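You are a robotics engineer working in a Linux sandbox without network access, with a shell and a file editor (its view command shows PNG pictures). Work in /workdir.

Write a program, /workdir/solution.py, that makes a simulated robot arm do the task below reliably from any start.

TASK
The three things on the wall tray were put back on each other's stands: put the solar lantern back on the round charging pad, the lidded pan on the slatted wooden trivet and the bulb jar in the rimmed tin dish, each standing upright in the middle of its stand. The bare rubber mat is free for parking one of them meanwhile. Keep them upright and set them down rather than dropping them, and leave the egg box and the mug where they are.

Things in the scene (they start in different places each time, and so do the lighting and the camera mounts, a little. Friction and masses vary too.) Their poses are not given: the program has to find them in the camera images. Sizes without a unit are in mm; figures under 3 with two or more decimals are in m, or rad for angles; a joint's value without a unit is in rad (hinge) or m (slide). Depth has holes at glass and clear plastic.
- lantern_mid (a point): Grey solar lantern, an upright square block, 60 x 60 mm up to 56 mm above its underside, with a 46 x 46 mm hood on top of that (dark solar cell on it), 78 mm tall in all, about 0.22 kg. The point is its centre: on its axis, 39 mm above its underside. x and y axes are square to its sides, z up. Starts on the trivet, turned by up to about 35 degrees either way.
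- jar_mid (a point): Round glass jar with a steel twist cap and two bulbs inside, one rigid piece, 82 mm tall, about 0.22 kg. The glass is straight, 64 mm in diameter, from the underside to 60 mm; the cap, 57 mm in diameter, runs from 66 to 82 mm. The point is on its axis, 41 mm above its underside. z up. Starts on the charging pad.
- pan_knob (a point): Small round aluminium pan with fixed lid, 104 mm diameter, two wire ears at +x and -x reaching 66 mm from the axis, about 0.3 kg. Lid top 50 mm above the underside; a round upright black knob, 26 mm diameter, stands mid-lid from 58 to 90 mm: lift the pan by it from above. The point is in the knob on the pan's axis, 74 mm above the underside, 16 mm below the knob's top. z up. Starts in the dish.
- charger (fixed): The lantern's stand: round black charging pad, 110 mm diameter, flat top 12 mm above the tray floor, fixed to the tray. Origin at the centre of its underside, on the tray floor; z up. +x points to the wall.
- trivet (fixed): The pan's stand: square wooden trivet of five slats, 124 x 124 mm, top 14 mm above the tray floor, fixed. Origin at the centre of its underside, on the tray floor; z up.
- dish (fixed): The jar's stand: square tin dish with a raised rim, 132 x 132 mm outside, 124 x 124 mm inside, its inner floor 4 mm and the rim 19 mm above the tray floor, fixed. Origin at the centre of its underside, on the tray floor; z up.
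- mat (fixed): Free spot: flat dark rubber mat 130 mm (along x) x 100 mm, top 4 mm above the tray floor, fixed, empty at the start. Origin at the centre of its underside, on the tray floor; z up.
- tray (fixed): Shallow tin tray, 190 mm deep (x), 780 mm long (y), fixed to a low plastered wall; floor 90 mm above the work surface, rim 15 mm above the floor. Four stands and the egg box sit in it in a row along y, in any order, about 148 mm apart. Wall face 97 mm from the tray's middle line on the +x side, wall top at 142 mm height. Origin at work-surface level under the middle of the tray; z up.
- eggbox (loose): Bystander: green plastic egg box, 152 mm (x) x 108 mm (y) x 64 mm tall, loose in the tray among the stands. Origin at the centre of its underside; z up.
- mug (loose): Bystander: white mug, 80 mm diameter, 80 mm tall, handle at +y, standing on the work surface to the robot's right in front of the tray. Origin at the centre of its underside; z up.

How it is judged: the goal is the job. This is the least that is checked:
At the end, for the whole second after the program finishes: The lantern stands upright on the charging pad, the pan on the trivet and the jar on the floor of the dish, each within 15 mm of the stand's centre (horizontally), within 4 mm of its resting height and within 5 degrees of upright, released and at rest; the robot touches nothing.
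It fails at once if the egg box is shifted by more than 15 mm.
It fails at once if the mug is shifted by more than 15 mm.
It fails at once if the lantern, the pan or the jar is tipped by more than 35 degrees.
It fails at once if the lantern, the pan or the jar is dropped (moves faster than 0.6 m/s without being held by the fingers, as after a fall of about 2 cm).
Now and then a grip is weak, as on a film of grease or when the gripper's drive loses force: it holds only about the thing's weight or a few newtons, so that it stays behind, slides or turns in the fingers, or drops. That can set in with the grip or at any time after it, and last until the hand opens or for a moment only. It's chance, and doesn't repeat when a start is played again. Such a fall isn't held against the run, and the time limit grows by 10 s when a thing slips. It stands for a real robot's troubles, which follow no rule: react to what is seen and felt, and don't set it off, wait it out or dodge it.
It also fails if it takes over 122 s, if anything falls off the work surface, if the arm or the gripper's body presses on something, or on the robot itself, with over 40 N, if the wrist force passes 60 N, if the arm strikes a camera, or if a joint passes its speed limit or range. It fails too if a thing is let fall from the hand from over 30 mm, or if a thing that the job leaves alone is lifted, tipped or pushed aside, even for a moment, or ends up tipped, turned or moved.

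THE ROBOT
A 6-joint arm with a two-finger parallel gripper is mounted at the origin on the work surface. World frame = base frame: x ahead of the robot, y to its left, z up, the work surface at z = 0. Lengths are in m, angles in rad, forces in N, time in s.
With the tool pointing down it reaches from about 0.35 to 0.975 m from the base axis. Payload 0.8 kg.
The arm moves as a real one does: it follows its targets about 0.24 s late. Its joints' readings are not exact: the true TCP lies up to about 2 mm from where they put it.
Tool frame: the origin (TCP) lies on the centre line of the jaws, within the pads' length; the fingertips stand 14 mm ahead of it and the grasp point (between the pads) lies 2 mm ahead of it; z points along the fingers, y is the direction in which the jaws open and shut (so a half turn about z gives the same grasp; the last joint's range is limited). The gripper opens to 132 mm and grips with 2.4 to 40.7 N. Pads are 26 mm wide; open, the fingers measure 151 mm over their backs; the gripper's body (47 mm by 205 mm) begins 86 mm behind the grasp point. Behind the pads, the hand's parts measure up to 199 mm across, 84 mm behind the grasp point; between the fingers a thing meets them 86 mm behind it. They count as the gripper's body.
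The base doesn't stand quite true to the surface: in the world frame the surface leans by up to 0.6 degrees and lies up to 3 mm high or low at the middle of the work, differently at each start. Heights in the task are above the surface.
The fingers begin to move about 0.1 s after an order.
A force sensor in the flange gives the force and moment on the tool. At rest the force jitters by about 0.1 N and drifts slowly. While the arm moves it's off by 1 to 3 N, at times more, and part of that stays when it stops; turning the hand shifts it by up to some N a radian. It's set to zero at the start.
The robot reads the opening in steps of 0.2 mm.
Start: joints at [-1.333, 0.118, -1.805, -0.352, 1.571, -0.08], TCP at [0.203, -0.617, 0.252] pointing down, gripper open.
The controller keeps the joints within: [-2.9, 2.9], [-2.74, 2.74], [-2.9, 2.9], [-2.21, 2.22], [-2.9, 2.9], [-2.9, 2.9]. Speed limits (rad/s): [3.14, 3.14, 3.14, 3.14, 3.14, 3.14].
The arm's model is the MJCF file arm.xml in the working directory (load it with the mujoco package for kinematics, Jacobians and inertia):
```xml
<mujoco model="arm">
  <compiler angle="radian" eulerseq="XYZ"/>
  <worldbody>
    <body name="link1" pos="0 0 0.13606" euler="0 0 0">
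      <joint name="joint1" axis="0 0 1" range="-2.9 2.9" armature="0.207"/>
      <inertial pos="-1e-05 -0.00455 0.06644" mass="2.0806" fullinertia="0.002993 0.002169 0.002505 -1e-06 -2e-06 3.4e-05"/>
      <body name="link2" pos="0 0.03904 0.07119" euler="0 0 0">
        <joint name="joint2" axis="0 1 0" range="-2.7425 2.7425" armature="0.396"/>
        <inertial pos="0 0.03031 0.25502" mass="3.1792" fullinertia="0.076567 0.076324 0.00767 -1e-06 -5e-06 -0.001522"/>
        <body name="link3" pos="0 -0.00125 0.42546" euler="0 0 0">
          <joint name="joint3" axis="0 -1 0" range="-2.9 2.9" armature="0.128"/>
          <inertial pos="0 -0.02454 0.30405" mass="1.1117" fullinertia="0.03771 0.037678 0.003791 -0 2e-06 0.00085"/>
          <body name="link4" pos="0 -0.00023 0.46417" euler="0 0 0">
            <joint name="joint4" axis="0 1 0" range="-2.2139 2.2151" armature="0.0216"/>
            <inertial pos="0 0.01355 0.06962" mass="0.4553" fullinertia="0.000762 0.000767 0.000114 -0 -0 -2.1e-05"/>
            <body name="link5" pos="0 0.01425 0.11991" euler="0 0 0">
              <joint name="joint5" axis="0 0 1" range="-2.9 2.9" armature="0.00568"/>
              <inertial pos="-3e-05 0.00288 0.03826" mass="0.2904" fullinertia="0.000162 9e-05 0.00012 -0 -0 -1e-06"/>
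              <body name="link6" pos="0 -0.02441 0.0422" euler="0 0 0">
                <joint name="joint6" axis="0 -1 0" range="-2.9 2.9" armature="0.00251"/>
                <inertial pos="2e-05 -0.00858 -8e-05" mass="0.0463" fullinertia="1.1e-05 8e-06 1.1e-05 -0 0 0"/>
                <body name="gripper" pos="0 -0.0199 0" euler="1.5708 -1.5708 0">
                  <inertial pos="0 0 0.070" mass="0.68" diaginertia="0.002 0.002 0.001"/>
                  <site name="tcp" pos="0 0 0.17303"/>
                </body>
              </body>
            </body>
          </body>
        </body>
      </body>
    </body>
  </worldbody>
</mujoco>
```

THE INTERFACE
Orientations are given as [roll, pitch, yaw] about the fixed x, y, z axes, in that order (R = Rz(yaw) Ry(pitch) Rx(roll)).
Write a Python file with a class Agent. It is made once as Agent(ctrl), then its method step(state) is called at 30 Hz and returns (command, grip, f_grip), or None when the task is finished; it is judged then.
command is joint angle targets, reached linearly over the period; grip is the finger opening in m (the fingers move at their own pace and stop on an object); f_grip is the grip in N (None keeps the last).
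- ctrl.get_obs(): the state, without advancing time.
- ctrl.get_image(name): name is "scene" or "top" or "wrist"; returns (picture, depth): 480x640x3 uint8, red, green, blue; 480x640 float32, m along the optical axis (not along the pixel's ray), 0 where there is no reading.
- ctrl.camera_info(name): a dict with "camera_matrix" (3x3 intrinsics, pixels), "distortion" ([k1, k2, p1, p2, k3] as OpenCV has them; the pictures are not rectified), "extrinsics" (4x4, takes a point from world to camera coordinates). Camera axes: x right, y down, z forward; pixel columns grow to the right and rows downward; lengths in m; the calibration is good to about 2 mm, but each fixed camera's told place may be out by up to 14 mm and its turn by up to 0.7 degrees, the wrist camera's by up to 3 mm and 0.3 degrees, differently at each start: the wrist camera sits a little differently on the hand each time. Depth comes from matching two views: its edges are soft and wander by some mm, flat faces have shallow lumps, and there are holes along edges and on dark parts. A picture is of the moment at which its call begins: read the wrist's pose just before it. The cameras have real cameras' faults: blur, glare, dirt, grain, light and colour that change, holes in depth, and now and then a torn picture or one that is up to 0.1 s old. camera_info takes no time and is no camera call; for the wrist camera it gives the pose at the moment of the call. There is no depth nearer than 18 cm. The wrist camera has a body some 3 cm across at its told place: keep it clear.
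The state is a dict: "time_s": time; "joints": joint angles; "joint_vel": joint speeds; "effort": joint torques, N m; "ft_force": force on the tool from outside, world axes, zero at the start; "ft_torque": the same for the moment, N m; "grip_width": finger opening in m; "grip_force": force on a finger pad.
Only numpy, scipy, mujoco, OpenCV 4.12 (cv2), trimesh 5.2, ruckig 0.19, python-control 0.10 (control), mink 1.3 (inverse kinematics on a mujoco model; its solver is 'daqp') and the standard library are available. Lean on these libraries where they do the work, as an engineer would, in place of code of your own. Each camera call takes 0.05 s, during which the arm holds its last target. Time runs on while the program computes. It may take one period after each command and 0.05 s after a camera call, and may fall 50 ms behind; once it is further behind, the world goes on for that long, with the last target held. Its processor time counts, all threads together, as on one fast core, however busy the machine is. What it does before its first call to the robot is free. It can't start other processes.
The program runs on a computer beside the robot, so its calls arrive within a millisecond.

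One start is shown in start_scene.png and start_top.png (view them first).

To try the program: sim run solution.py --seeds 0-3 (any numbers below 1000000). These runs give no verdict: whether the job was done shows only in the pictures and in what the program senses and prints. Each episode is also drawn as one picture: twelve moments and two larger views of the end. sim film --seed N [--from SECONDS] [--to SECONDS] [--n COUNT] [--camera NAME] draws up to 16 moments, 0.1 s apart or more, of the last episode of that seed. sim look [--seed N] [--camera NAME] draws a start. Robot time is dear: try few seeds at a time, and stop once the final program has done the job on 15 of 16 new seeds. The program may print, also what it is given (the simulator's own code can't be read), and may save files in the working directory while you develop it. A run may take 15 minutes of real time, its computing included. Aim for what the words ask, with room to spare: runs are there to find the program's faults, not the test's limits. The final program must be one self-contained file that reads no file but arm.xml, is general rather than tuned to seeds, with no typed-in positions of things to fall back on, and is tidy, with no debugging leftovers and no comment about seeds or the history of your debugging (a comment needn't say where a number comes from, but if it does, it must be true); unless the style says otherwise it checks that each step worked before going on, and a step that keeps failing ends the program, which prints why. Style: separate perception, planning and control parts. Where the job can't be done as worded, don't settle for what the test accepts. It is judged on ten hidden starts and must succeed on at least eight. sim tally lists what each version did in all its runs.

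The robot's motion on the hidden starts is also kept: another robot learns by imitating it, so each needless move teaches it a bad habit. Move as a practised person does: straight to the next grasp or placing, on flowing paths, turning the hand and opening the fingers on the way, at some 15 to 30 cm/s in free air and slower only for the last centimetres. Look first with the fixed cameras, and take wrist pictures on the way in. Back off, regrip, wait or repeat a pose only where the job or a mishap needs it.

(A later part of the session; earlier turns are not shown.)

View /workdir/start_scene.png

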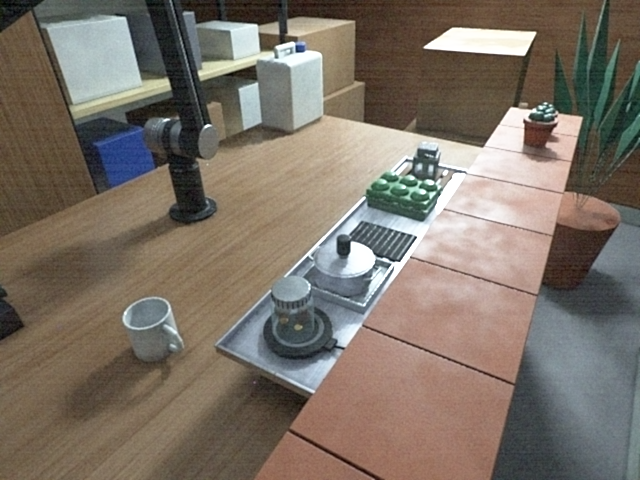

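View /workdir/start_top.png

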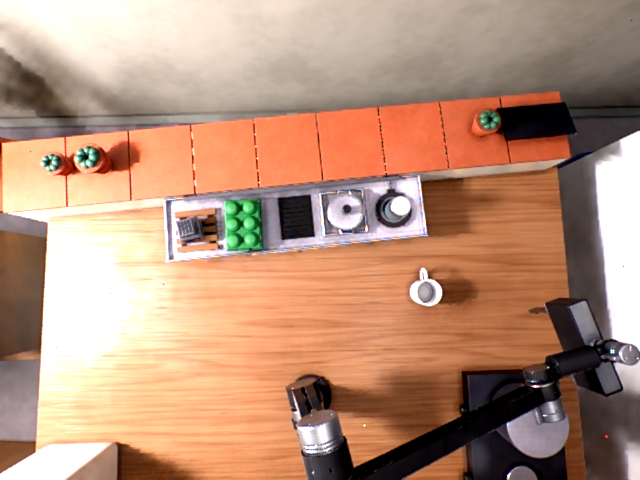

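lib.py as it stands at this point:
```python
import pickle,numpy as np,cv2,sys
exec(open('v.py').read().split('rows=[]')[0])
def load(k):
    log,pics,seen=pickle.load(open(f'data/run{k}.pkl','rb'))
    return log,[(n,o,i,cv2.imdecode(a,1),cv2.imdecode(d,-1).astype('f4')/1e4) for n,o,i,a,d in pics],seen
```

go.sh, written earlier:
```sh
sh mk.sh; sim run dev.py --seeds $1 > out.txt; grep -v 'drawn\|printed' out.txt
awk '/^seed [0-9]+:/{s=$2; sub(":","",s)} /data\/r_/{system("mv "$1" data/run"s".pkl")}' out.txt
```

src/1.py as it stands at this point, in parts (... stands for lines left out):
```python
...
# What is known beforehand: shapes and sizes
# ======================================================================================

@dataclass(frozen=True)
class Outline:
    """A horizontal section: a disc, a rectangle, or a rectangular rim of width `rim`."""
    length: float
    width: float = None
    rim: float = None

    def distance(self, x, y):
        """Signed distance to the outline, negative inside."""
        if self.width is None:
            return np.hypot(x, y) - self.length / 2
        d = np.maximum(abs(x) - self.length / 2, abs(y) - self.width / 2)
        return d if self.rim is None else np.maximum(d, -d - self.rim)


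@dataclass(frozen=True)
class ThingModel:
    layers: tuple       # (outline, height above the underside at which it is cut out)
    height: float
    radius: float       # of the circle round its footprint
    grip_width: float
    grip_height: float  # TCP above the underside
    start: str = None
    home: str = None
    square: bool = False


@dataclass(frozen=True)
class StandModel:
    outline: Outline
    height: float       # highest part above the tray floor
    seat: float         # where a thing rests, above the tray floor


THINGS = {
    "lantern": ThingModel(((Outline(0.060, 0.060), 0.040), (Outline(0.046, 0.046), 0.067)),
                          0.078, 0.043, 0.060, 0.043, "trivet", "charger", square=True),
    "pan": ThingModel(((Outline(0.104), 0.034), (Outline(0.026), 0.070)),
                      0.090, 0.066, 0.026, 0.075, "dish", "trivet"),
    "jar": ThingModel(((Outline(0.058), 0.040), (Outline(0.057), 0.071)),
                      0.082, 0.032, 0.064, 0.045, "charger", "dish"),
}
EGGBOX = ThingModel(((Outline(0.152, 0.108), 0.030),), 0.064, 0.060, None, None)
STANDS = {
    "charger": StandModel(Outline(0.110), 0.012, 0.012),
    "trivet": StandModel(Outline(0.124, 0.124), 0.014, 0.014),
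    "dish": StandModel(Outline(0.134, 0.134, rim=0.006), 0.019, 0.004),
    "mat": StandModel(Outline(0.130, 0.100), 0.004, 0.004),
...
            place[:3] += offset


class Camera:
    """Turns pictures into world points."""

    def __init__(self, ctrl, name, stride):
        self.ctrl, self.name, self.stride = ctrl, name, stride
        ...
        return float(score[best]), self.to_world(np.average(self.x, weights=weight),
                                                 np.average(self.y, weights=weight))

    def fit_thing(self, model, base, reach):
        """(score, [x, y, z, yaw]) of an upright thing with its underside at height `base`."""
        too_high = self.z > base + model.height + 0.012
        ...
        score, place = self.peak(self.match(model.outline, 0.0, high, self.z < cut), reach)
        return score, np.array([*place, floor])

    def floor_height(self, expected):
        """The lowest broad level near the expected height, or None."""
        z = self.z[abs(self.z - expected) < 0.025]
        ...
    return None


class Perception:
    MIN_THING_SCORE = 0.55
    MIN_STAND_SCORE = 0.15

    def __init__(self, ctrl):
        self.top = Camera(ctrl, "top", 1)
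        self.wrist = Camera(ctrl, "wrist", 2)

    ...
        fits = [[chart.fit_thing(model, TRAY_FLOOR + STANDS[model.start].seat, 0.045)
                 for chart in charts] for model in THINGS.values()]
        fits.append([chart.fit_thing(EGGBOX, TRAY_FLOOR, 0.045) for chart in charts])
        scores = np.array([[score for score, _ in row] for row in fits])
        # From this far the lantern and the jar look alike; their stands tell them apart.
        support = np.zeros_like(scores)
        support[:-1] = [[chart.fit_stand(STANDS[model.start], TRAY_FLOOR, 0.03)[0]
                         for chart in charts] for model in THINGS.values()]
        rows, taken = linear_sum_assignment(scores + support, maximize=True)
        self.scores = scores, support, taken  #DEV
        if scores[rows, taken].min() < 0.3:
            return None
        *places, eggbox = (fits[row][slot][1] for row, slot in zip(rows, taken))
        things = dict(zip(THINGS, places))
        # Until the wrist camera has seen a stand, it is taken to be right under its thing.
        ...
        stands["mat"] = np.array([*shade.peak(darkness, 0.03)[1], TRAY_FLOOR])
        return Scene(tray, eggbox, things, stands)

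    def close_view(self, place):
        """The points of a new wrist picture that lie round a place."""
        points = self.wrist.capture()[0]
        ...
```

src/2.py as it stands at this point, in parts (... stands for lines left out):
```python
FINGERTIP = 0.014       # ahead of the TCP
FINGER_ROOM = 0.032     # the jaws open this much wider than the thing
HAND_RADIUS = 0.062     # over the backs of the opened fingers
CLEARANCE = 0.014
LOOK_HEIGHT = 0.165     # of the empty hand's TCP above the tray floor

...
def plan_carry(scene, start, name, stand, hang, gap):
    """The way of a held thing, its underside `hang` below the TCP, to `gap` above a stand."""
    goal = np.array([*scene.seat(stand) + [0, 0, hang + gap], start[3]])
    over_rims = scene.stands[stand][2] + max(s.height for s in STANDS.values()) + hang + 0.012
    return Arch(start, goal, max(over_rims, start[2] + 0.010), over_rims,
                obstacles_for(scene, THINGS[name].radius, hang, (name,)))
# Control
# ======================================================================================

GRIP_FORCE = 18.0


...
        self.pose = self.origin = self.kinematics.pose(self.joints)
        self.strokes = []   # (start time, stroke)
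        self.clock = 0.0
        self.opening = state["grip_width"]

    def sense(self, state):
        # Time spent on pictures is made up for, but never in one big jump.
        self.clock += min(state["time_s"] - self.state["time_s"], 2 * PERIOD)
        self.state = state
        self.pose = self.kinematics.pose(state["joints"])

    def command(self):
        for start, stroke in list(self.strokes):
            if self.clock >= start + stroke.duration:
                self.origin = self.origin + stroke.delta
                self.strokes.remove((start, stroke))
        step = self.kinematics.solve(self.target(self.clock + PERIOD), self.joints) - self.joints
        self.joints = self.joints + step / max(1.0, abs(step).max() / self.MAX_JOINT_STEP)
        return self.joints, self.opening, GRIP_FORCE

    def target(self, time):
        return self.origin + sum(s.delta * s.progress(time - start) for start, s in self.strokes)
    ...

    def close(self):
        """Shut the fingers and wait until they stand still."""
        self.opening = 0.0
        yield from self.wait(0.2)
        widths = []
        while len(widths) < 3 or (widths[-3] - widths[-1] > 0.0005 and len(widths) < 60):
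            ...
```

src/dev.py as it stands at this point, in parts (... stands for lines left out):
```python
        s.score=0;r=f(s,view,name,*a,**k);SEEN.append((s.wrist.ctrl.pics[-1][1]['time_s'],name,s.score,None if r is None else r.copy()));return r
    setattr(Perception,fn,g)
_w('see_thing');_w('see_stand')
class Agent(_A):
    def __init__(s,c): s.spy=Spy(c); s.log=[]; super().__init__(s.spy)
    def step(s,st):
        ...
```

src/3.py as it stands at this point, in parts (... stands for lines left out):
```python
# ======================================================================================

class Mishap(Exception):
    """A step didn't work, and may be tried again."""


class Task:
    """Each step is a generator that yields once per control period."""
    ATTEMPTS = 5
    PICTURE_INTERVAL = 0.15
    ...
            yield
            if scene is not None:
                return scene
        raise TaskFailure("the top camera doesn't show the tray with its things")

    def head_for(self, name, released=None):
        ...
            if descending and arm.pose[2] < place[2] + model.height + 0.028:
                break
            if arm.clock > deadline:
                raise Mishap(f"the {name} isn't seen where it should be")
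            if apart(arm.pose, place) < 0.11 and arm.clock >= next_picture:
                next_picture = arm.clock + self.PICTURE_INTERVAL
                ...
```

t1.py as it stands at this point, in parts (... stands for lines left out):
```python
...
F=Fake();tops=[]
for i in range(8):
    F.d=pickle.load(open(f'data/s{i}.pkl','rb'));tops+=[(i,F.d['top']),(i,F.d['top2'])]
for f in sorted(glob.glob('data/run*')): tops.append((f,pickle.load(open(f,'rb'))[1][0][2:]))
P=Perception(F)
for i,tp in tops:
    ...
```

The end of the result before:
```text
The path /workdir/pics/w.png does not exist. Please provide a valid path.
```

```bash
cd /workdir; grep -c imencode src/dev.py; python - <<'E'
import pickle,cv2,numpy as np,os
for k in (0,1):
    f=f'data/run{k}.pkl'
    u=pickle._Unpickler(open(f,'rb'))
    try:u.load()
    except Exception as e: pass
    log=u.metastack[0][0];pics=[p for p in u.metastack[1] if isinstance(p,tuple) and len(p)==5]
    print(len(log),len(pics))
    pickle.dump((log,[(n,o,i,cv2.imencode('.jpg',im)[1],cv2.imencode('.png',np.clip(d*1e4,0,65535).astype('u2'))[1]) for n,o,i,im,d in pics],[]),open(f,'wb'))
E
python plot.py 0
```

View /workdir/pics/plot.png

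View /workdir/pics/w.png

```text
1
684 31
704 31
```

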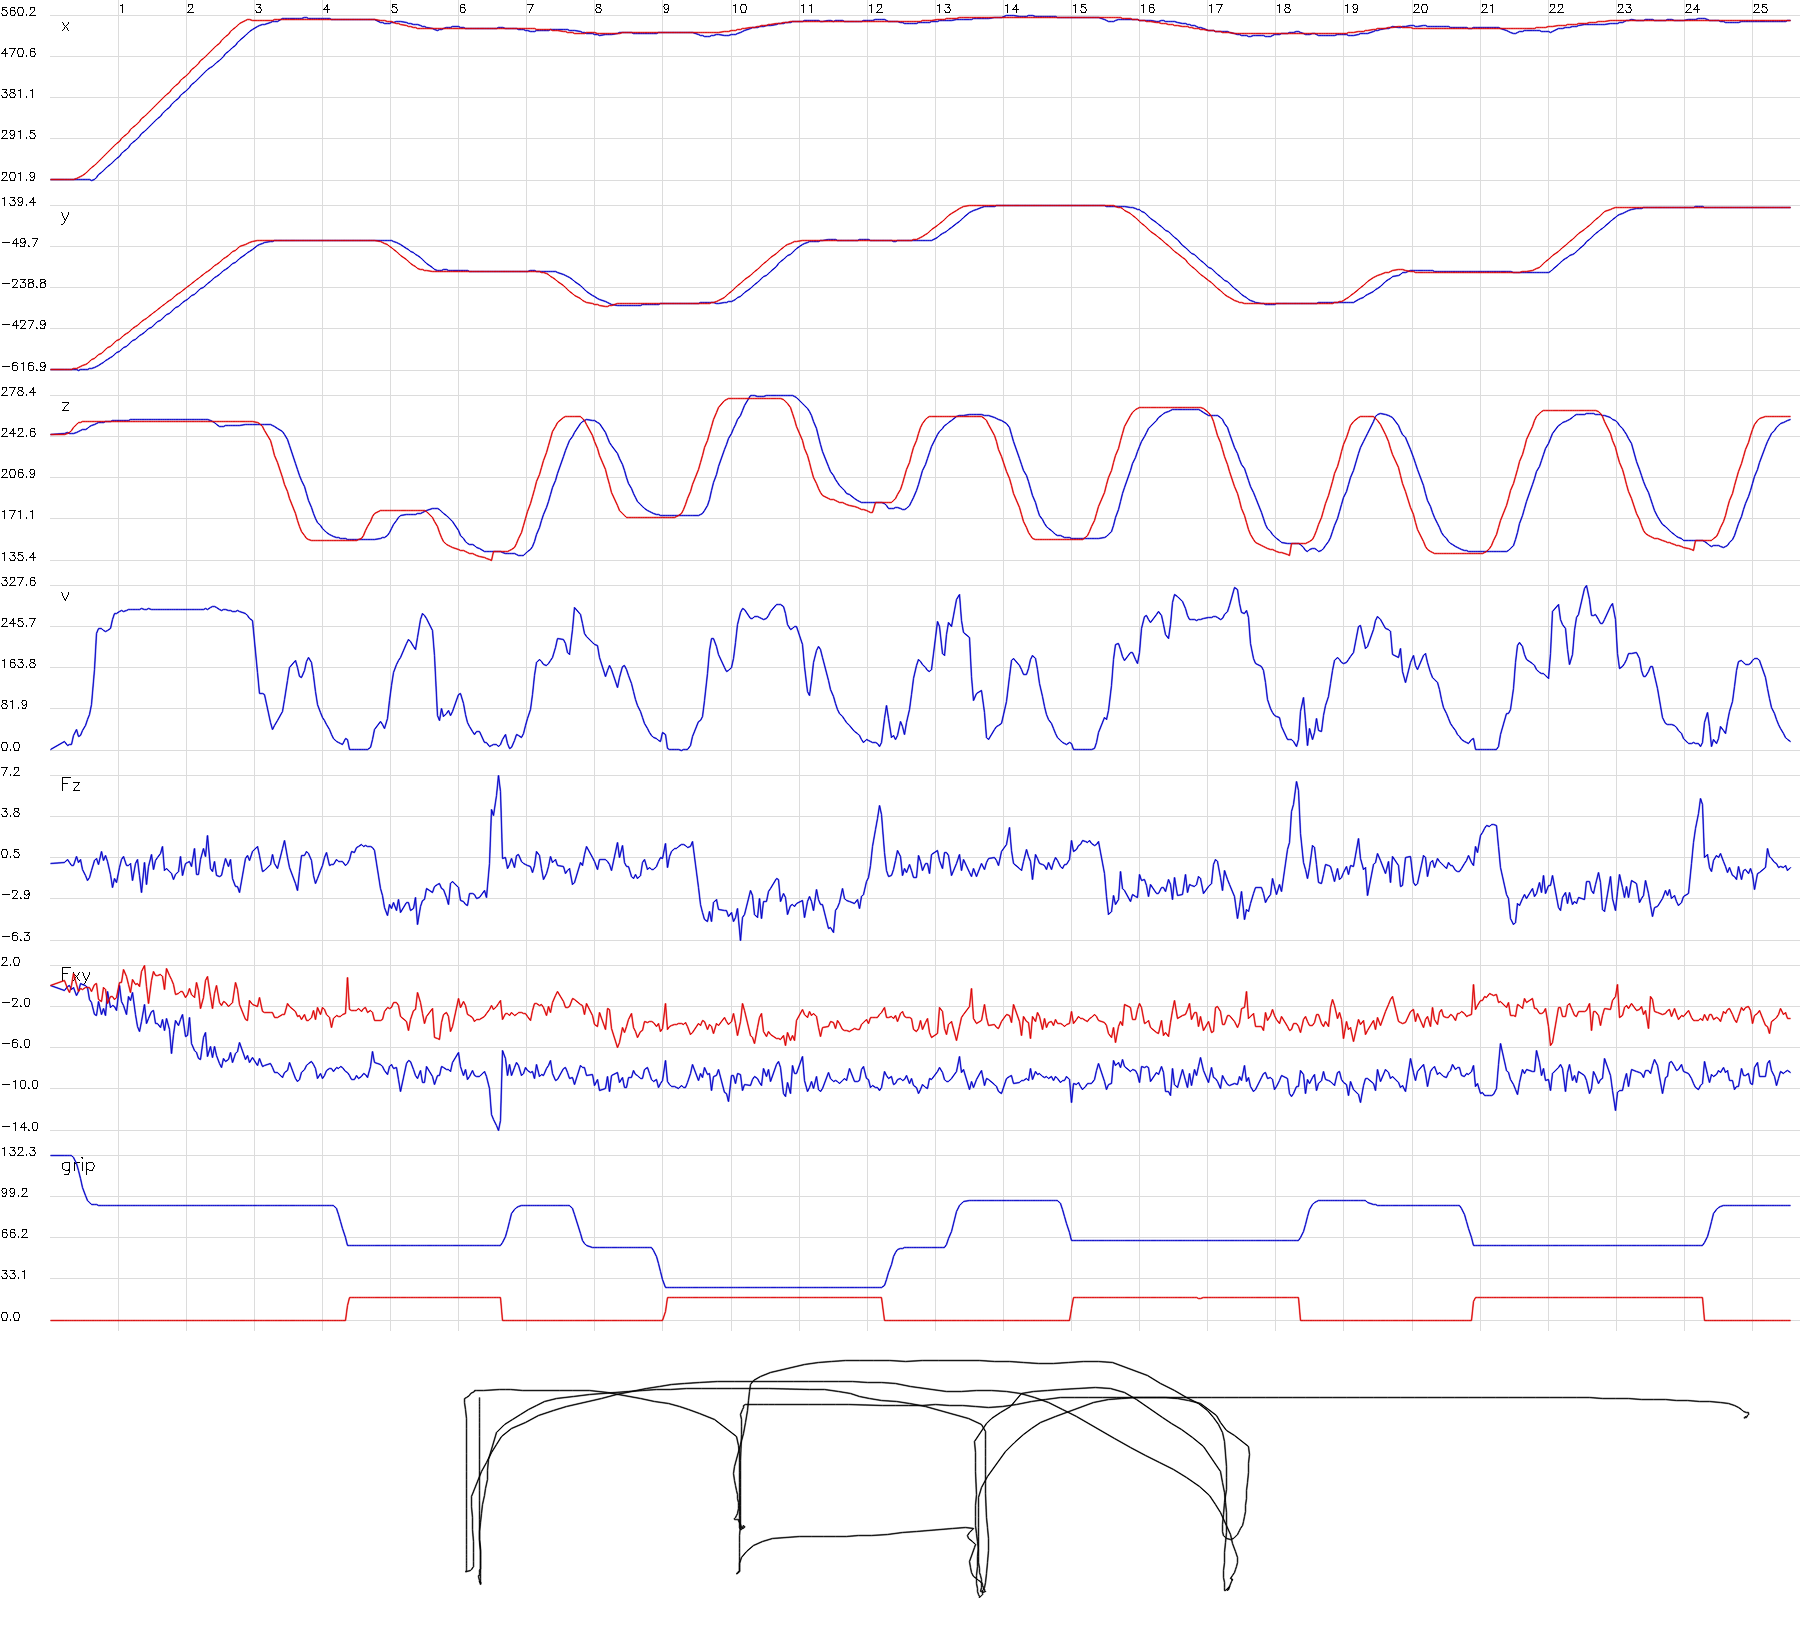

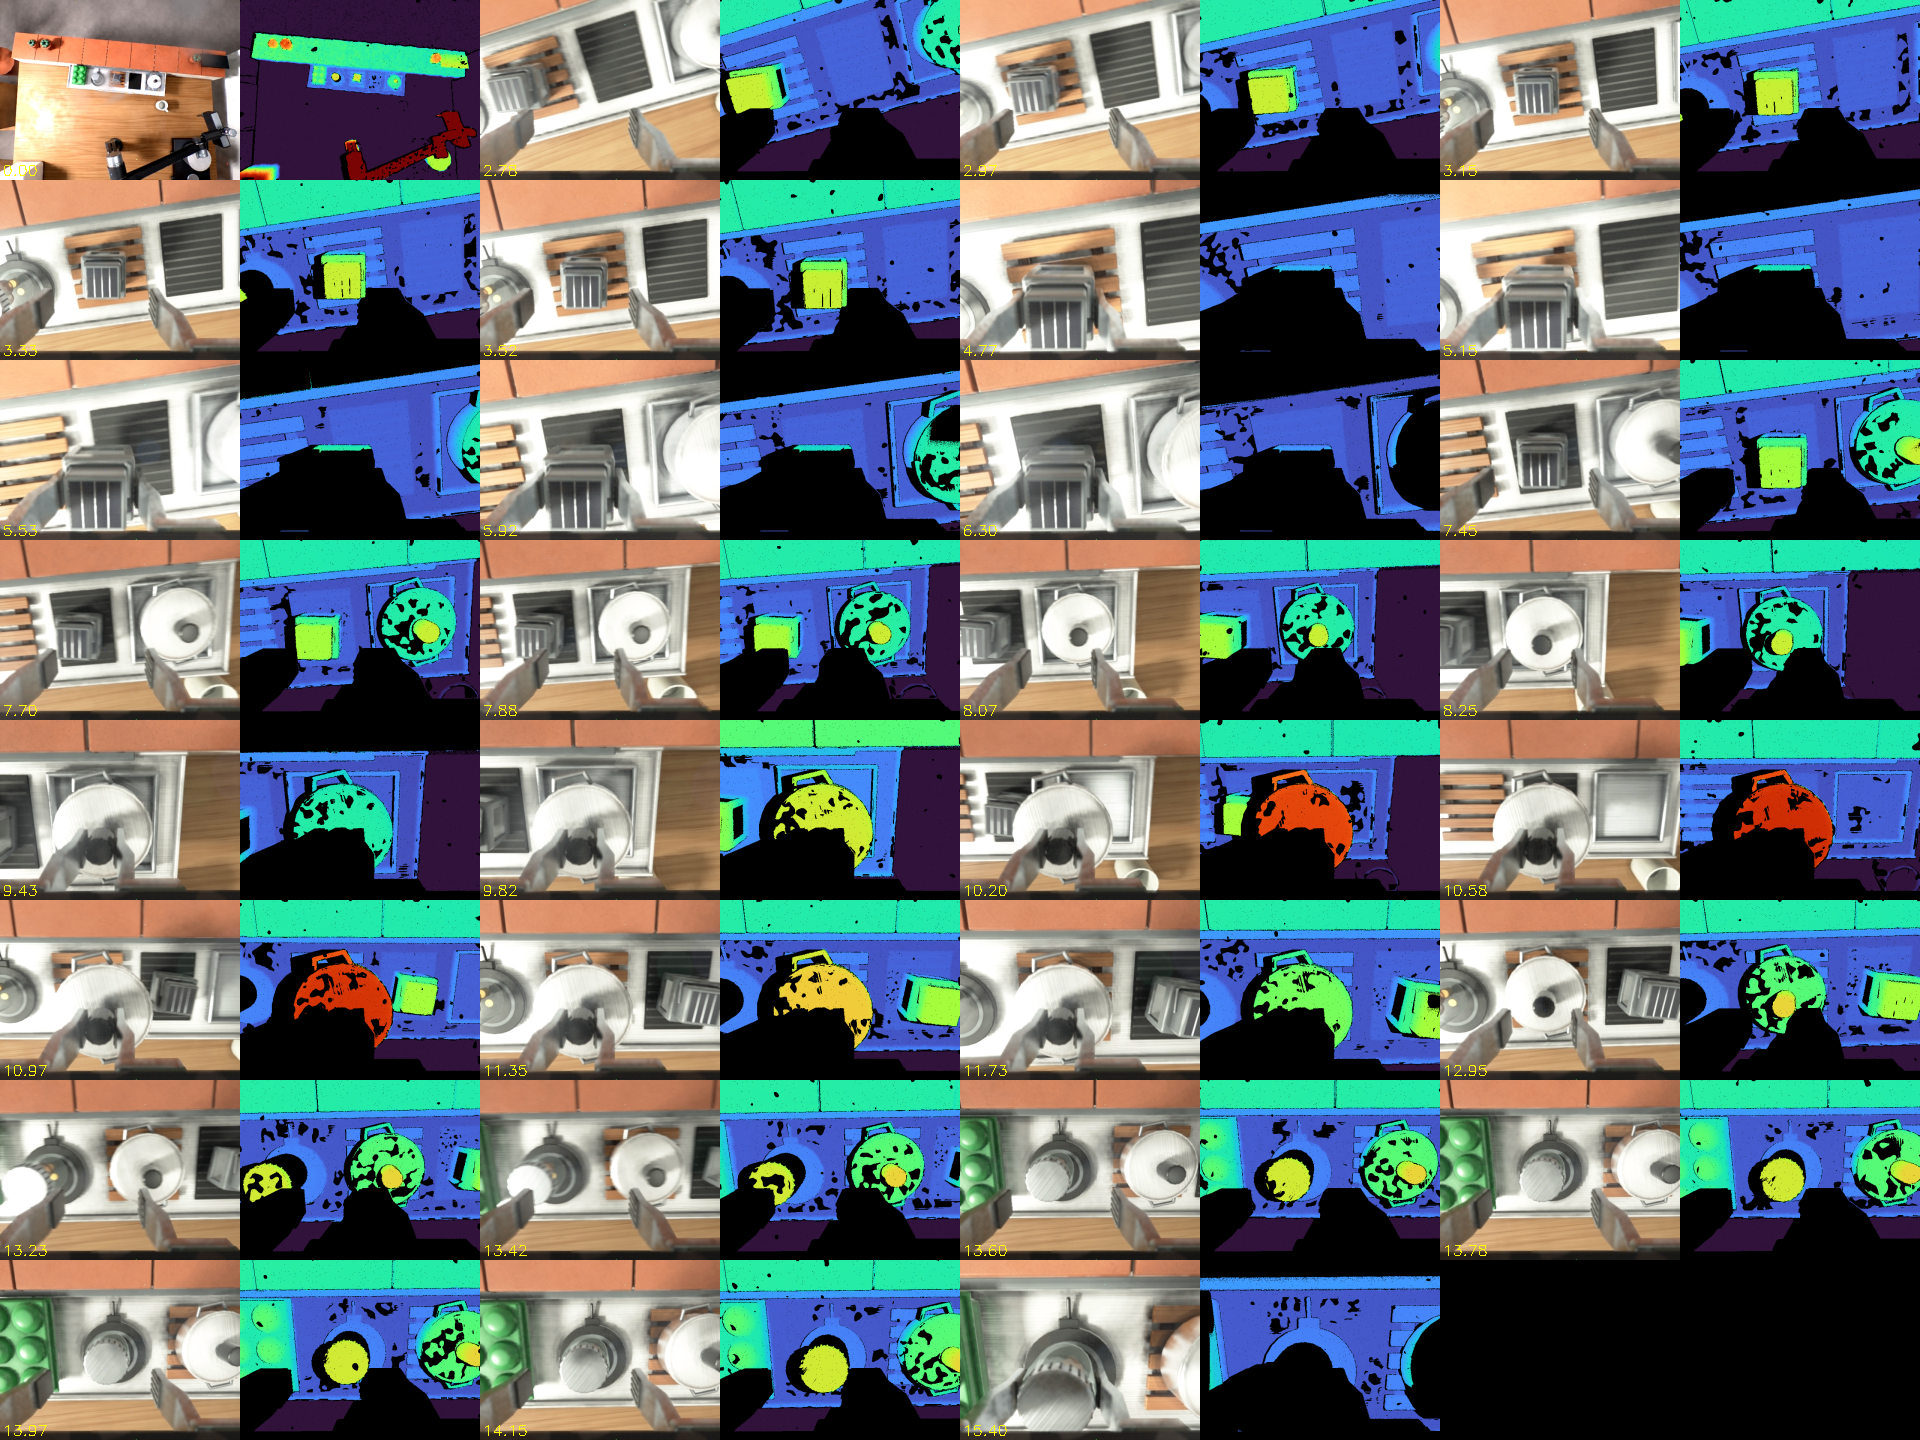

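```bash
cd /workdir; python - <<'E'
s=open('src/1.py').read()
a=s.index("@dataclass(frozen=True)\nclass ThingModel");b=s.index("@dataclass(frozen=True)\nclass StandModel")
s=s[:a]+'''@dataclass(frozen=True)
class ThingModel:
    layers: tuple       # (outline, bottom, top), lowest first, heights above the underside
    deck: float         # height of the broadest face seen from above
    radius: float       # how far it reaches along the row
    grip_width: float = None
    grip_height: float = None   # TCP above the underside
    start: str = None
    home: str = None
    square: bool = False

    @property
    def height(self):
        return self.layers[-1][2]


'''+s[b:]
a=s.index("THINGS = {");b=s.index("STANDS = {")
s=s[:a]+'''THINGS = {
    "lantern": ThingModel(((Outline(0.060, 0.060), 0.0, 0.056),
                           (Outline(0.046, 0.046), 0.056, 0.078)),
                          0.078, 0.043, 0.060, 0.044, "trivet", "charger", square=True),
    "pan": ThingModel(((Outline(0.104), 0.0, 0.050), (Outline(0.026), 0.058, 0.090)),
                      0.050, 0.066, 0.026, 0.074, "dish", "trivet"),
    # Only the cap is listed: the glass gives no depth.
    "jar": ThingModel(((Outline(0.057), 0.066, 0.082),),
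                      0.082, 0.032, 0.064, 0.046, "charger", "dish"),
}
EGGBOX = ThingModel(((Outline(0.152, 0.108), 0.0, 0.064),), 0.064, 0.060)
'''+s[b:]
s=s.replace('''class Camera:
    """Turns pictures into world points."""
''','''@dataclass
class Fit:
    place: np.ndarray
    score: float
    seen: float         # share of the outline's inside that shows at the right height
    wrong: float        # share of the evidence that speaks against the fit


class Camera:
    """Turns pictures into world points."""
''')
a=s.index("    def fit_thing");b=s.index("    def floor_height")
s=s[:a]+'''    def distance(self, outline, place):
        """Signed distance of each cell to an outline at the world place [x, y, z, yaw]."""
        x, y = (place[:2] - self.centre) @ turn(self.yaw)
        return outline.distance(*np.tensordot(turn(self.yaw - place[3]),
                                              [self.x - x, self.y - y], 1))

    def fit(self, cuts, z, reach, any_yaw=False):
        """The best place for a stack of (outline, high cells, low cells)."""
        def best(yaw):
            return self.peak(np.mean([self.match(o, yaw, high, low) for o, high, low in cuts], 0),
                             reach)
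        yaw = 0.0
        if any_yaw:
            # A square's score repeats every quarter turn; the phase of that wave is its yaw.
            trials = np.arange(5) * np.pi / 10
            yaw = np.angle(sum(best(trial)[0] * np.exp(4j * trial) for trial in trials)) / 4
        score, centre = best(yaw)
        place = np.array([*centre, z, self.yaw + yaw])
        area = right = wrong = 0
        for outline, high, low in cuts:
            distance = self.distance(outline, place)
            area += np.sum(distance < 0)
            right += np.sum(high & (distance < 0))
            wrong += np.sum(low & (distance < -0.003) | high & (abs(distance - 0.007) < 0.004))
        return Fit(place, score, right / max(area, 1), wrong / max(right + wrong, 1))

    def fit_thing(self, model, base, reach):
        """An upright thing with its underside at the height `base`."""
        too_high = self.z > base + model.height + 0.014
        cuts = []
        for outline, bottom, top in model.layers:
            cut = base + min((bottom + 2 * top) / 3, top - 0.012) if bottom else base + 0.6 * top
            cuts.append((outline, (self.z > cut) & ~too_high, (self.z < cut) | too_high))
        return self.fit(cuts, base, reach, model.square)

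    def fit_stand(self, model, floor, reach):
        """A stand on the tray floor; whatever is on it counts as hiding it."""
        cut = floor + 0.55 * model.height
        high = (self.z > cut) & (self.z < floor + model.height + 0.005)
        return self.fit([(model.outline, high, self.z < cut)], floor, reach)

'''+s[b:]
s=s.replace("cut = base + min((bottom + 2 * top) / 3, top - 0.012) if bottom else base + 0.6 * top","cut = base + top - max(0.012, 0.45 * (top - bottom))")
s=s.replace("[[score for score, _ in row] for row in fits]","[[fit.score for fit in row] for row in fits]").replace("TRAY_FLOOR, 0.03)[0]","TRAY_FLOOR, 0.03).score").replace("fits[row][slot][1] for","fits[row][slot].place for")
s=s.replace('''    MIN_THING_SCORE = 0.55
    MIN_STAND_SCORE = 0.15

''','')
s=s.replace("class Perception:",'''class SlipWatch:
    """Tells how far a gripped thing has slid, from how its looks shift in the wrist picture.

    A held thing is too near for depth, so this compares the shading on its upper part with
    that at the moment of the grip.
    """
    SLIDES = np.arange(-0.006, 0.050, 0.001)

    def __init__(self, ctrl, model, place):
        self.ctrl = ctrl
        outline, bottom, top = model.layers[-1]
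        x, y = np.mgrid[-0.036:0.036:0.0012, -0.020:0.020:0.0016].reshape(2, -1)
        distance = outline.distance(x, y)
        face, edge = distance < 0, (abs(distance) < 0.0006) & (x > 0)
        skin = [(face, top)] + [(edge, z) for z in np.arange(bottom, top, 0.002)]
        if len(model.layers) > 1:
            skin.append(((distance > 0) & (distance < 0.007) & (x > 0), model.layers[0][2]))
        points = np.vstack([np.column_stack([x[part], y[part], np.full(part.sum(), z)])
                            for part, z in skin])
        points[:, :2] = points[:, :2] @ turn(place[3]).T
        points = points + place[:3] - self.SLIDES[:, None, None] * [0, 0, 1]
        info = ctrl.camera_info("wrist")
        projection = np.array(info["camera_matrix"]) @ np.array(info["extrinsics"])[:3]
        rays = points @ projection[:, :3].T + projection[:, 3]
        self.pixels = (rays[..., :2] / rays[..., 2:]).astype(np.float32)
        self.reference = self.sample()[np.argmin(abs(self.SLIDES))]

    def sample(self):
        """For each trial slide, the normalised detail where the thing's skin would be."""
        grey = np.log(self.ctrl.get_image("wrist")[0].sum(2, dtype=np.float32) + 30)
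        detail = cv2.GaussianBlur(grey, None, 1.5) - cv2.blur(grey, (25, 25))
        shades = cv2.remap(detail, self.pixels, None, cv2.INTER_LINEAR)
        shades -= shades.mean(1, keepdims=True)
        return shades / (np.linalg.norm(shades, axis=1, keepdims=True) + 1e-9)

    def slide(self):
        """How far the thing has slid down, or None if the picture doesn't tell."""
        likeness = self.sample() @ self.reference
        self.best = likeness.max(), self.SLIDES[likeness.argmax()], likeness[6]  #DEV
        return self.SLIDES[likeness.argmax()] if likeness.max() > 0.5 else None


def discount_age(error, drift):
    """The part of a sighting's error that an old picture can't explain.

    `drift` is how far the camera moved during the time by which a picture may be late.
    """
    explained = drift * np.clip(error @ drift / (drift @ drift + 1e-12), 0, 1)
    return error - explained if np.linalg.norm(explained) > 0.003 else error


class Perception:''')
a=s.index("    def close_view")
s=s[:a]+'''    def close_view(self, place, reach=0.15):
        """The points of a new wrist picture that lie round a place."""
        points = self.wrist.capture()[0]
        return points[(abs(points[:, 0] - place[0]) < reach)
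                      & (abs(points[:, 1] - place[1]) < reach)]

    def watch(self, name, place):
        return SlipWatch(self.ctrl, THINGS[name], place)

    def see_thing(self, view, name, expected, reach):
        """[x, y, z, yaw] of a thing standing upright near the expected place, or None."""
        model = THINGS[name]
        chart = HeightMap(view, expected, 0.0, reach + model.radius, 0.002)
        decks = chart.z[chart.within(reach)] - model.deck
        decks = decks[abs(decks - expected[2]) < 0.020]
        if decks.size < 20:
            return None
        fit = chart.fit_thing(model, np.percentile(decks, 60), reach)
        self.score = fit.seen, fit.wrong  #DEV
        return fit.place if fit.seen > 0.35 and fit.wrong < 0.08 else None

    def see_stand(self, view, name, expected, tray_yaw):
        """[x, y, z] of a stand near the expected place, or None."""
        chart = HeightMap(view, expected, tray_yaw, 0.10, 0.002)
        floor = chart.floor_height(expected[2])
        if floor is None:
            return None
        fit = chart.fit_stand(STANDS[name], floor, 0.028)
        self.score = fit.seen, fit.wrong  #DEV
        return fit.place[:3] if fit.seen > 0.12 and fit.wrong < 0.35 else None

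    def search(self, view, scene, name, around):
        """[x, y, z, yaw] of a thing standing upright anywhere in a view, or None."""
        model = THINGS[name]
        for other, place in scene.things.items():
            if other != name:
                view = view[(np.linalg.norm(view[:, :2] - place[:2], axis=1) > THINGS[other].radius)
                            | (view[:, 2] > place[2] + THINGS[other].height + 0.008)]
        chart = HeightMap(view, around, scene.tray[3], 0.24, 0.004)
        fits = [chart.fit_thing(model, scene.tray[2] + rise, 0.22)
                for rise in (-TRAY_FLOOR, 0.0, 0.012, 0.024, 0.052, 0.064)]
        for fit in sorted(fits, key=lambda fit: -fit.score):
            place = self.see_thing(view, name, fit.place, 0.02)
            if place is not None:
                return place
        return None
'''
s=s.replace('''        self.top = Camera(''','''        self.ctrl = ctrl
        self.top = Camera(''')
open('src/1.py','w').write(s)

s=open('src/2.py').read()
s=s.replace("CLEARANCE = 0.014","CLEARANCE = 0.020").replace("+ hang + 0.012","+ hang + 0.016").replace("GRIP_FORCE = 18.0","GRIP_FORCE = 22.0\nFIRM_GRIP_FORCE = 38.0")
s=s.replace('''        self.opening = state["grip_width"]
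''','''        self.opening, self.force = state["grip_width"], GRIP_FORCE
        self.velocity = np.zeros(3)
''').replace("self.opening, GRIP_FORCE\n","self.opening, self.force\n")
s=s.replace('''        self.pose = self.kinematics.pose(state["joints"])
''','''        self.pose = self.kinematics.pose(state["joints"])
        soon = self.kinematics.pose(state["joints"] + state["joint_vel"] * PERIOD)
        self.velocity = (soon - self.pose)[:3] / PERIOD
''').replace("        self.opening = 0.0\n","        self.opening, self.force = 0.0, GRIP_FORCE\n")
open('src/2.py','w').write(s)
s=open('src/dev.py').read()
s=s.replace("class Agent(_A)",'''_s=SlipWatch.slide
def _sl(s):
    r=_s(s);SEEN.append((s.ctrl.pics[-1][1]['time_s'],'slide',s.best,None));return r
SlipWatch.slide=_sl
class Agent(_A)''')
open('src/dev.py','w').write(s)
E
cat > src/3.py <<'E'


# ======================================================================================
# Task
# ======================================================================================

class Mishap(Exception):
    """A step didn't work, and may be tried again."""


class Task:
    """Each step is a generator that yields once per control period."""
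    ATTEMPTS = 5
    PICTURE_INTERVAL = 0.15
    PICTURE_AGE = 0.11
    SET_DOWN_GAP = 0.004
    PLACE_TOLERANCE = 0.011

    def __init__(self, perception, arm):
        self.eyes, self.arm = perception, arm
        self.scene = None
        self.registered = False     # the top camera's offset has been measured
        self.stand_sightings = {name: [] for name in STANDS}
        self.descend_at = 0.0

    def run(self):
        self.scene = yield from self.survey()
        moves = plan_moves(self.scene, self.arm.pose)
        self.head_for(moves[0][0])
        while moves:
            yield from self.transfer(*moves.pop(0), moves)
        yield from self.arm.finish()
        print("Done: each thing stands on its own stand.")

    def survey(self):
        for _ in range(self.ATTEMPTS):
            scene = self.eyes.survey()
            yield
            if scene is not None:
                return scene
        raise TaskFailure("the top camera doesn't show the tray with its things")

    def transfer(self, name, stand, later):
        """Move a thing to a stand and set off for the first of the `later` moves."""
        for _ in range(self.ATTEMPTS):
            try:
                yield from self.approach(name)
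                yield from self.pick_and_place(name, stand)
                self.head_for(later[0][0] if later else name, released=name)
                yield from self.check_placed(name, stand)
                return
            except Mishap as mishap:
                print(f"{self.arm.state['time_s']:.1f} s: {mishap}")
            yield from self.find_again(name)
            # A falling thing may have knocked another off the stand that it had been put on.
            later += [(other, model.home) for other, model in THINGS.items()
                      if other != name and (other, model.home) not in later
                      and not self.stands_on(other, model.home)]
            if self.stands_on(name, stand):
                if later:
                    self.head_for(later[0][0])
                return
        raise TaskFailure(f"the {name} isn't on the {stand} after {self.ATTEMPTS} attempts")

    def stands_on(self, name, stand):
        place, seat = self.scene.things[name], self.scene.seat(stand)
        tolerance = 0.025 if stand == "mat" else self.PLACE_TOLERANCE
        return apart(place, seat) < tolerance and abs(place[2] - seat[2]) < 0.004

    def note_stand(self, stand, place):
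        self.stand_sightings[stand].append(place)
        self.scene.stands[stand] = np.median(self.stand_sightings[stand][-3:], axis=0)

    # ---- reaching ----

    def head_for(self, name, released=None):
        """Start the way to above a thing; the descent waits until the thing has been seen."""
        arm = self.arm
        arch = plan_reach(self.scene, arm.goal, name, released)
        arm.add(arch.rise)
        arm.add(arch.cross, arch.cross_at)
        self.descend_at = arm.clock + arch.descend_at

    def sight(self, name):
        """Update a thing and the stand under it; True if it is where it was thought to be."""
        scene, place = self.scene, self.scene.things[name]
        view = self.eyes.close_view(place)
        seen = self.eyes.see_thing(view, name, place, 0.035 if self.registered else 0.05)
        if seen is None:
            return False
        error = discount_age(seen[:3] - place[:3], self.arm.velocity * self.PICTURE_AGE)
        if self.registered:
            place[:3] += error
        else:
            scene.shift(error)
        place[3] = seen[3]
        stand = min(STANDS, key=lambda s: apart(scene.stands[s], place))
        lag = seen[:3] - place[:3]
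        under = self.eyes.see_stand(view, stand, scene.stands[stand] + lag, scene.tray[3])
        if under is not None:
            self.note_stand(stand, under - lag)
        return np.linalg.norm(error) < 0.008

    def approach(self, name):
        """Come down round a thing, steering by wrist pictures until it is too near for them."""
        arm, model, place = self.arm, THINGS[name], self.scene.things[name]
        arm.opening = model.grip_width + FINGER_ROOM
        descending, next_picture, deadline = False, 0.0, arm.clock + arm.time_left + 1.5
        while not descending or arm.pose[2] > arm.goal[2] + 0.008:
            if arm.clock > deadline:
                raise Mishap(f"the hand doesn't get down to the {name}" if descending
                             else f"the {name} isn't seen where it should be")
            in_view = (apart(arm.pose, place) < 0.12
                       and arm.pose[2] > place[2] + model.height + 0.028)
            if in_view and arm.clock >= next_picture:
                next_picture = arm.clock + self.PICTURE_INTERVAL
                confirmed = self.sight(name)
                pose = grasp_pose(self.scene, name)
                arm.steer(pose if descending else np.array([*pose[:2], arm.goal[2], pose[3]]))
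                if confirmed and not descending:
                    arm.add(Stroke(pose - arm.goal, LIFT_SPEED), self.descend_at - arm.clock)
                    descending, deadline = True, arm.clock + arm.time_left + 1.5
                    free = arm.push
            if descending and arm.push > free + 10:
                arm.hold(arm.pose)
                raise Mishap(f"the fingers met something on the way to the {name}")
            yield
        self.registered = True

    # ---- holding ----

    def pick_and_place(self, name, stand):
        arm, model, place = self.arm, THINGS[name], self.scene.things[name]
        grasp = arm.goal
        for _ in range(self.ATTEMPTS):
            yield from arm.close()
            if abs(arm.width - model.grip_width) > 0.005:
                raise Mishap(f"the fingers shut to {1000 * arm.width:.0f} mm at the {name}")
            place[3] = grasp[3]
            hang = arm.pose[2] - place[2]
            watch = self.eyes.watch(name, np.array([*arm.pose[:2], *place[2:]]))
            yield
            arch = plan_carry(self.scene, arm.goal, name, stand, hang, self.SET_DOWN_GAP)
            lifted_at = arm.clock
            slide = yield from self.lift(arch, watch)
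            if slide < 0.004:
                yield from self.carry(name, stand, arch, watch, lifted_at)
                yield from self.set_down(name, self.scene.seat(stand)[2] + hang)
                place[:3] = self.scene.seat(stand)
                self.w = watch, arm.pose[2]  #DEV
                return
            print(f"{arm.state['time_s']:.1f} s: the {name} slips as it is lifted; gripping anew")
            arm.hold([*grasp[:2], arm.pose[2], grasp[3]])
            arm.steer(grasp + [0, 0, slide, 0], 0.08)
            yield from self.set_down(name, grasp[2], overrun=0.0)
            arm.steer(grasp, 0.08)
            yield from arm.finish()
        raise TaskFailure(f"the {name} keeps slipping out of the fingers")

    def lift(self, arch, watch):
        """Start the rise; returns how far the thing has stayed behind after the first bit."""
        arm = self.arm
        start = arm.pose[2]
        arm.add(arch.rise)
        deadline = arm.clock + 1.0
        while arm.pose[2] < start + 0.008 and arm.clock < deadline:
            yield
        slide = watch.slide()
        yield
        return slide or 0.0

    def carry(self, name, stand, arch, watch, lifted_at):
        """Follow the arch until the thing hangs over the stand, allowing for any slide."""
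        arm, scene, model = self.arm, self.scene, THINGS[name]
        cross_in = max(lifted_at + arch.cross_at - arm.clock, 0.0)
        descend_in = cross_in + arch.descend_at - arch.cross_at
        arm.add(arch.cross, cross_in)
        arm.add(arch.descend, descend_in)
        look_at, end = arm.clock + descend_in - 0.1, arm.clock + cross_in + arch.cross.duration
        width, slid = arm.width, 0.0
        while look_at is not None or arm.clock < end:
            self.check_held(name)
            narrower = arm.width < width - 0.004
            if narrower or arm.state["grip_force"] < GRIP_FORCE / 2:
                arm.force = FIRM_GRIP_FORCE
            due = look_at is not None and arm.clock >= look_at
            if due or narrower:
                width, slide = arm.width, watch.slide()
                if slide is not None and slide > slid + 0.003:
                    print(f"{arm.state['time_s']:.1f} s: the {name} has slid {1000 * slide:.0f} mm")
                    arm.add(Stroke([0, 0, slide - slid, 0], LIFT_SPEED))
                    slid, arm.force = slide, FIRM_GRIP_FORCE
            yield
            if due:
                look_at = None
                if not self.stand_sightings[stand]:
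                    self.aim_at(stand)
                    yield

    def aim_at(self, stand):
        """Correct the way to a stand that the wrist camera hasn't seen yet."""
        expected = self.scene.stands[stand]
        seen = self.eyes.see_stand(self.eyes.close_view(expected), stand, expected,
                                   self.scene.tray[3])
        if seen is not None:
            error = discount_age(seen - expected, self.arm.velocity * self.PICTURE_AGE)
            self.note_stand(stand, expected + error)
            self.arm.add(Stroke([*error, 0], LIFT_SPEED))

    def check_held(self, name):
        narrowest = THINGS[name].layers[-1][0].length
        if self.arm.width < narrowest - 0.008:
            self.scene.things[name][:2] = self.arm.pose[:2]
            raise Mishap(f"the {name} has slipped out of the fingers")

    def set_down(self, name, height, overrun=0.025):
        """End the descent in a creep, and let go when the thing is felt to stand.

        `height` is the TCP's at which that is due if the thing hasn't slid.
        """
        arm = self.arm
        expected = arm.goal[2]
        arm.add(Stroke([0, 0, height - overrun - expected, 0], TOUCH_SPEED), arm.time_left - 0.12)
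        hanging, felt, end = arm.usual_push, 0, arm.clock + arm.time_left + 0.3
        while felt < 2 and arm.clock < end:
            yield
            self.check_held(name)
            # A touch that comes early must be firmer to be believed.
            needed = 3.5 if arm.pose[2] < expected + 0.002 else 7.0
            felt = felt + 1 if arm.push > hanging + needed else 0
        if felt < 2 and overrun:
            raise TaskFailure(f"no stand is felt under the {name}")
        print(name, 'touch %.1f' % (1000 * (arm.pose[2] - height)), 1000*(arm.pose[:2]-arm.goal[:2]), end=' ')  #DEV
        arm.hold([*arm.goal[:2], arm.pose[2] + 0.001, arm.goal[3]])
        yield from arm.release(THINGS[name].grip_width + FINGER_ROOM)

    # ---- checking and recovering ----

    def check_placed(self, name, stand):
        """Look back at a thing as the hand rises from it."""
        arm, scene, place = self.arm, self.scene, self.scene.things[name]
        deadline = arm.clock + 2.0
        while arm.pose[2] < place[2] + THINGS[name].height + 0.036 and arm.clock < deadline:
            if self.w and arm.pose[2] > self.w[1] + 0.008: self.w[0].slide(); print('[test %.0f:%.0f %.2f]' % (1000*(arm.pose[2]-self.w[1]), 1000*self.w[0].best[1], self.w[0].best[0]), end=' '); self.w = None  #DEV
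            yield
        for _ in range(3):
            view, seat = self.eyes.close_view(place), scene.seat(stand)
            seen = self.eyes.see_thing(view, name, seat, 0.035)
            if seen is not None:
                place[:3] = seat + discount_age(seen[:3] - seat, arm.velocity * self.PICTURE_AGE)
                u = self.eyes.see_stand(view, stand, scene.stands[stand], scene.tray[3]); print('on', stand, 1000 * (place[:3] - seat), None if u is None else 1000 * (seen[:3] - u))  #DEV
            yield
            if seen is not None and self.stands_on(name, stand):
                return
        raise Mishap(f"the {name} isn't seen in the middle of the {stand}")

    def find_again(self, name):
        """After a mishap: free the hand, rise above the place and see where things are now."""
        arm, scene = self.arm, self.scene
        around = scene.things[name].copy()
        arm.brake()
        yield from arm.release(THINGS[name].grip_width + FINGER_ROOM)
        clear = scene.tray[2] + 0.135
        goal = np.array([*around[:2], scene.tray[2] + 0.22, scene.tray[3]])
        arch = Arch(arm.goal, goal, clear, clear, [])
        arm.add(arch.rise)
        arm.add(arch.cross, arch.cross_at)
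        yield from arm.wait(arch.rise.duration)
        arm.opening = 0.11
        yield from arm.finish()
        for _ in range(self.ATTEMPTS):
            view = self.eyes.close_view(around, 0.3)
            for other, place in scene.things.items():
                if other != name and apart(place, around) < 0.18:
                    seen = self.eyes.see_thing(view, other, place, 0.045)
                    if seen is not None:
                        place[:] = seen
            seen = self.eyes.search(view, scene, name, around)
            yield
            if seen is not None:
                scene.things[name][:] = seen
                return
            yield from arm.wait(0.2)
        self.eyes.top.capture()  #DEV
        raise TaskFailure(f"the {name} isn't found standing upright")


class Agent:
    def __init__(self, ctrl):
        self.arm = Arm(ctrl.get_obs())
        self.steps = Task(Perception(ctrl), self.arm).run()

    def step(self, state):
        self.arm.sense(state)
        try:
            next(self.steps)
        except StopIteration:
            return None
        except TaskFailure as failure:
            print(f"Stopped: {failure}.")
            return None
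        return self.arm.command()
E
OMP_NUM_THREADS=1 python - <<'E'
s=open('t1.py').read().replace("pickle.load(open(f,'rb'))[1][0][2:]","lib.load(f[8:-4])[1][0][2:]").replace("import pickle,","import lib,pickle,")
open('t1.py','w').write(s)
E
OMP_NUM_THREADS=1 python t1.py && sh go.sh 2-5
```

```text
0 0.2 [2 0 3 4] [0.68 0.68 0.76 0.79] 0.35 0.55 [   1.47 -149.71]
0 0.18 [2 0 3 4] [0.7  0.66 0.77 0.78] 0.38 0.52 [   0.79 -153.82]
1 0.19 [2 4 0 3] [0.73 0.61 0.76 0.78] 0.17 0.54 [  -5.61 -152.02]
1 0.19 [2 4 0 3] [0.73 0.59 0.79 0.78] 0.23 0.56 [  -5.24 -152.6 ]
2 0.2 [3 2 1 0] [0.66 0.53 0.74 0.8 ] 0.3 0.51 [  7.28 291.42]
2 0.22 [3 2 1 0] [0.69 0.54 0.75 0.8 ] 0.31 0.49 [  6.33 290.87]
3 0.21 [0 4 2 1] [0.67 0.63 0.78 0.76] 0.4 0.36 [ -2.4  147.94]
3 0.21 [0 4 2 1] [0.66 0.62 0.79 0.74] 0.3 0.42 [ -0.   145.12]
4 0.22 [3 2 1 4] [0.67 0.58 0.76 0.73] 0.3 0.58 [  -2.49 -300.34]
4 0.21 [3 2 1 4] [0.69 0.63 0.79 0.74] 0.34 0.58 [  -2.35 -300.  ]
5 0.2 [1 0 4 2] [0.68 0.68 0.79 0.76] 0.4 0.39 [  7.49 145.61]
5 0.21 [1 0 4 2] [0.73 0.68 0.55 0.79] 0.31 0.39 [  7.82 145.38]
6 0.21 [1 3 4 0] [0.72 0.64 0.74 0.75] 0.29 0.47 [-13.03  -3.01]
6 0.21 [1 3 4 0] [0.73 0.6  0.7  0.77] 0.2 0.45 [-13.66  -0.  ]
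7 0.22 [2 3 0 1] [0.7  0.62 0.79 0.81] 0.19 0.5 [  9.47 293.74]
7 0.21 [2 3 0 1] [0.69 0.61 0.75 0.78] 0.24 0.43 [  9.65 293.74]
data/run0.pkl 0.21 [2 0 3 4] [0.68 0.68 0.76 0.79] 0.35 0.55 [   1.49 -149.78]
data/run1.pkl 0.21 [2 4 0 3] [0.69 0.61 0.77 0.79] 0.22 0.55 [  -6.33 -152.43]
seed 2: ran (7.93 s, 0.1 s of it while the program computed)
  peaks (forces smoothed over 0.04 s; joint_speed as a share of its limit): {'wrist_N': 3.52, 'joint_speed': 0.22}
    Traceback (most recent call last):
      File "/workdir/dev.py", line 1001, in step
        try: r=super().step(st)
               ~~~~~~~~~~~~^^^^
      File "/workdir/dev.py", line 969, in step
        next(self.steps)
        ~~~~^^^^^^^^^^^^
      File "/workdir/dev.py", line 704, in run
        yield from self.transfer(*moves.pop(0), moves)
      File "/workdir/dev.py", line 721, in transfer
        yield from self.pick_and_place(name, stand)
      File "/workdir/dev.py", line 821, in pick_and_place
        yield from self.set_down(name, self.scene.seat(stand)[2] + hang)
      File "/workdir/dev.py", line 897, in set_down
        hanging, felt, end = arm.usual_push, 0, arm.clock + arm.time_left + 0.3
                             ^^^^^^^^^^^^^^
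    AttributeError: 'Arm' object has no attribute 'usual_push'
    
    data/r_803464.pkl
seed 3: ran (7.27 s, 0.12 s of it while the program computed)
  peaks (forces smoothed over 0.04 s; joint_speed as a share of its limit): {'wrist_N': 4.17, 'joint_speed': 0.22}
    Traceback (most recent call last):
      File "/workdir/dev.py", line 1001, in step
        try: r=super().step(st)
               ~~~~~~~~~~~~^^^^
      File "/workdir/dev.py", line 969, in step
        next(self.steps)
        ~~~~^^^^^^^^^^^^
      File "/workdir/dev.py", line 704, in run
        yield from self.transfer(*moves.pop(0), moves)
      File "/workdir/dev.py", line 721, in transfer
        yield from self.pick_and_place(name, stand)
      File "/workdir/dev.py", line 821, in pick_and_place
        yield from self.set_down(name, self.scene.seat(stand)[2] + hang)
      File "/workdir/dev.py", line 897, in set_down
        hanging, felt, end = arm.usual_push, 0, arm.clock + arm.time_left + 0.3
                             ^^^^^^^^^^^^^^
    AttributeError: 'Arm' object has no attribute 'usual_push'
    
    data/r_803216.pkl
seed 4: ran (7.09 s, 0.12 s of it while the program computed)
  peaks (forces smoothed over 0.04 s; joint_speed as a share of its limit): {'wrist_N': 4.7, 'joint_speed': 0.19}
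    Traceback (most recent call last):
      File "/workdir/dev.py", line 1001, in step
        try: r=super().step(st)
               ~~~~~~~~~~~~^^^^
      File "/workdir/dev.py", line 969, in step
        next(self.steps)
        ~~~~^^^^^^^^^^^^
      File "/workdir/dev.py", line 704, in run
        yield from self.transfer(*moves.pop(0), moves)
      File "/workdir/dev.py", line 721, in transfer
        yield from self.pick_and_place(name, stand)
      File "/workdir/dev.py", line 821, in pick_and_place
        yield from self.set_down(name, self.scene.seat(stand)[2] + hang)
      File "/workdir/dev.py", line 897, in set_down
        hanging, felt, end = arm.usual_push, 0, arm.clock + arm.time_left + 0.3
                             ^^^^^^^^^^^^^^
    AttributeError: 'Arm' object has no attribute 'usual_push'
    
    data/r_803222.pkl
seed 5: ran (5.84 s, 0.09 s of it while the program computed)
  peaks (forces smoothed over 0.04 s; joint_speed as a share of its limit): {'wrist_N': 2.75, 'joint_speed': 0.17}
    4.5 s: the lantern slips as it is lifted; gripping anew
    Traceback (most recent call last):
      File "/workdir/dev.py", line 1001, in step
        try: r=super().step(st)
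               ~~~~~~~~~~~~^^^^
      File "/workdir/dev.py", line 969, in step
        next(self.steps)
        ~~~~^^^^^^^^^^^^
      File "/workdir/dev.py", line 704, in run
        yield from self.transfer(*moves.pop(0), moves)
      File "/workdir/dev.py", line 721, in transfer
        yield from self.pick_and_place(name, stand)
      File "/workdir/dev.py", line 828, in pick_and_place
        yield from self.set_down(name, grasp[2], overrun=0.0)
      File "/workdir/dev.py", line 897, in set_down
        hanging, felt, end = arm.usual_push, 0, arm.clock + arm.time_left + 0.3
                             ^^^^^^^^^^^^^^
    AttributeError: 'Arm' object has no attribute 'usual_push'
    
    data/r_803832.pkl
4 run
```

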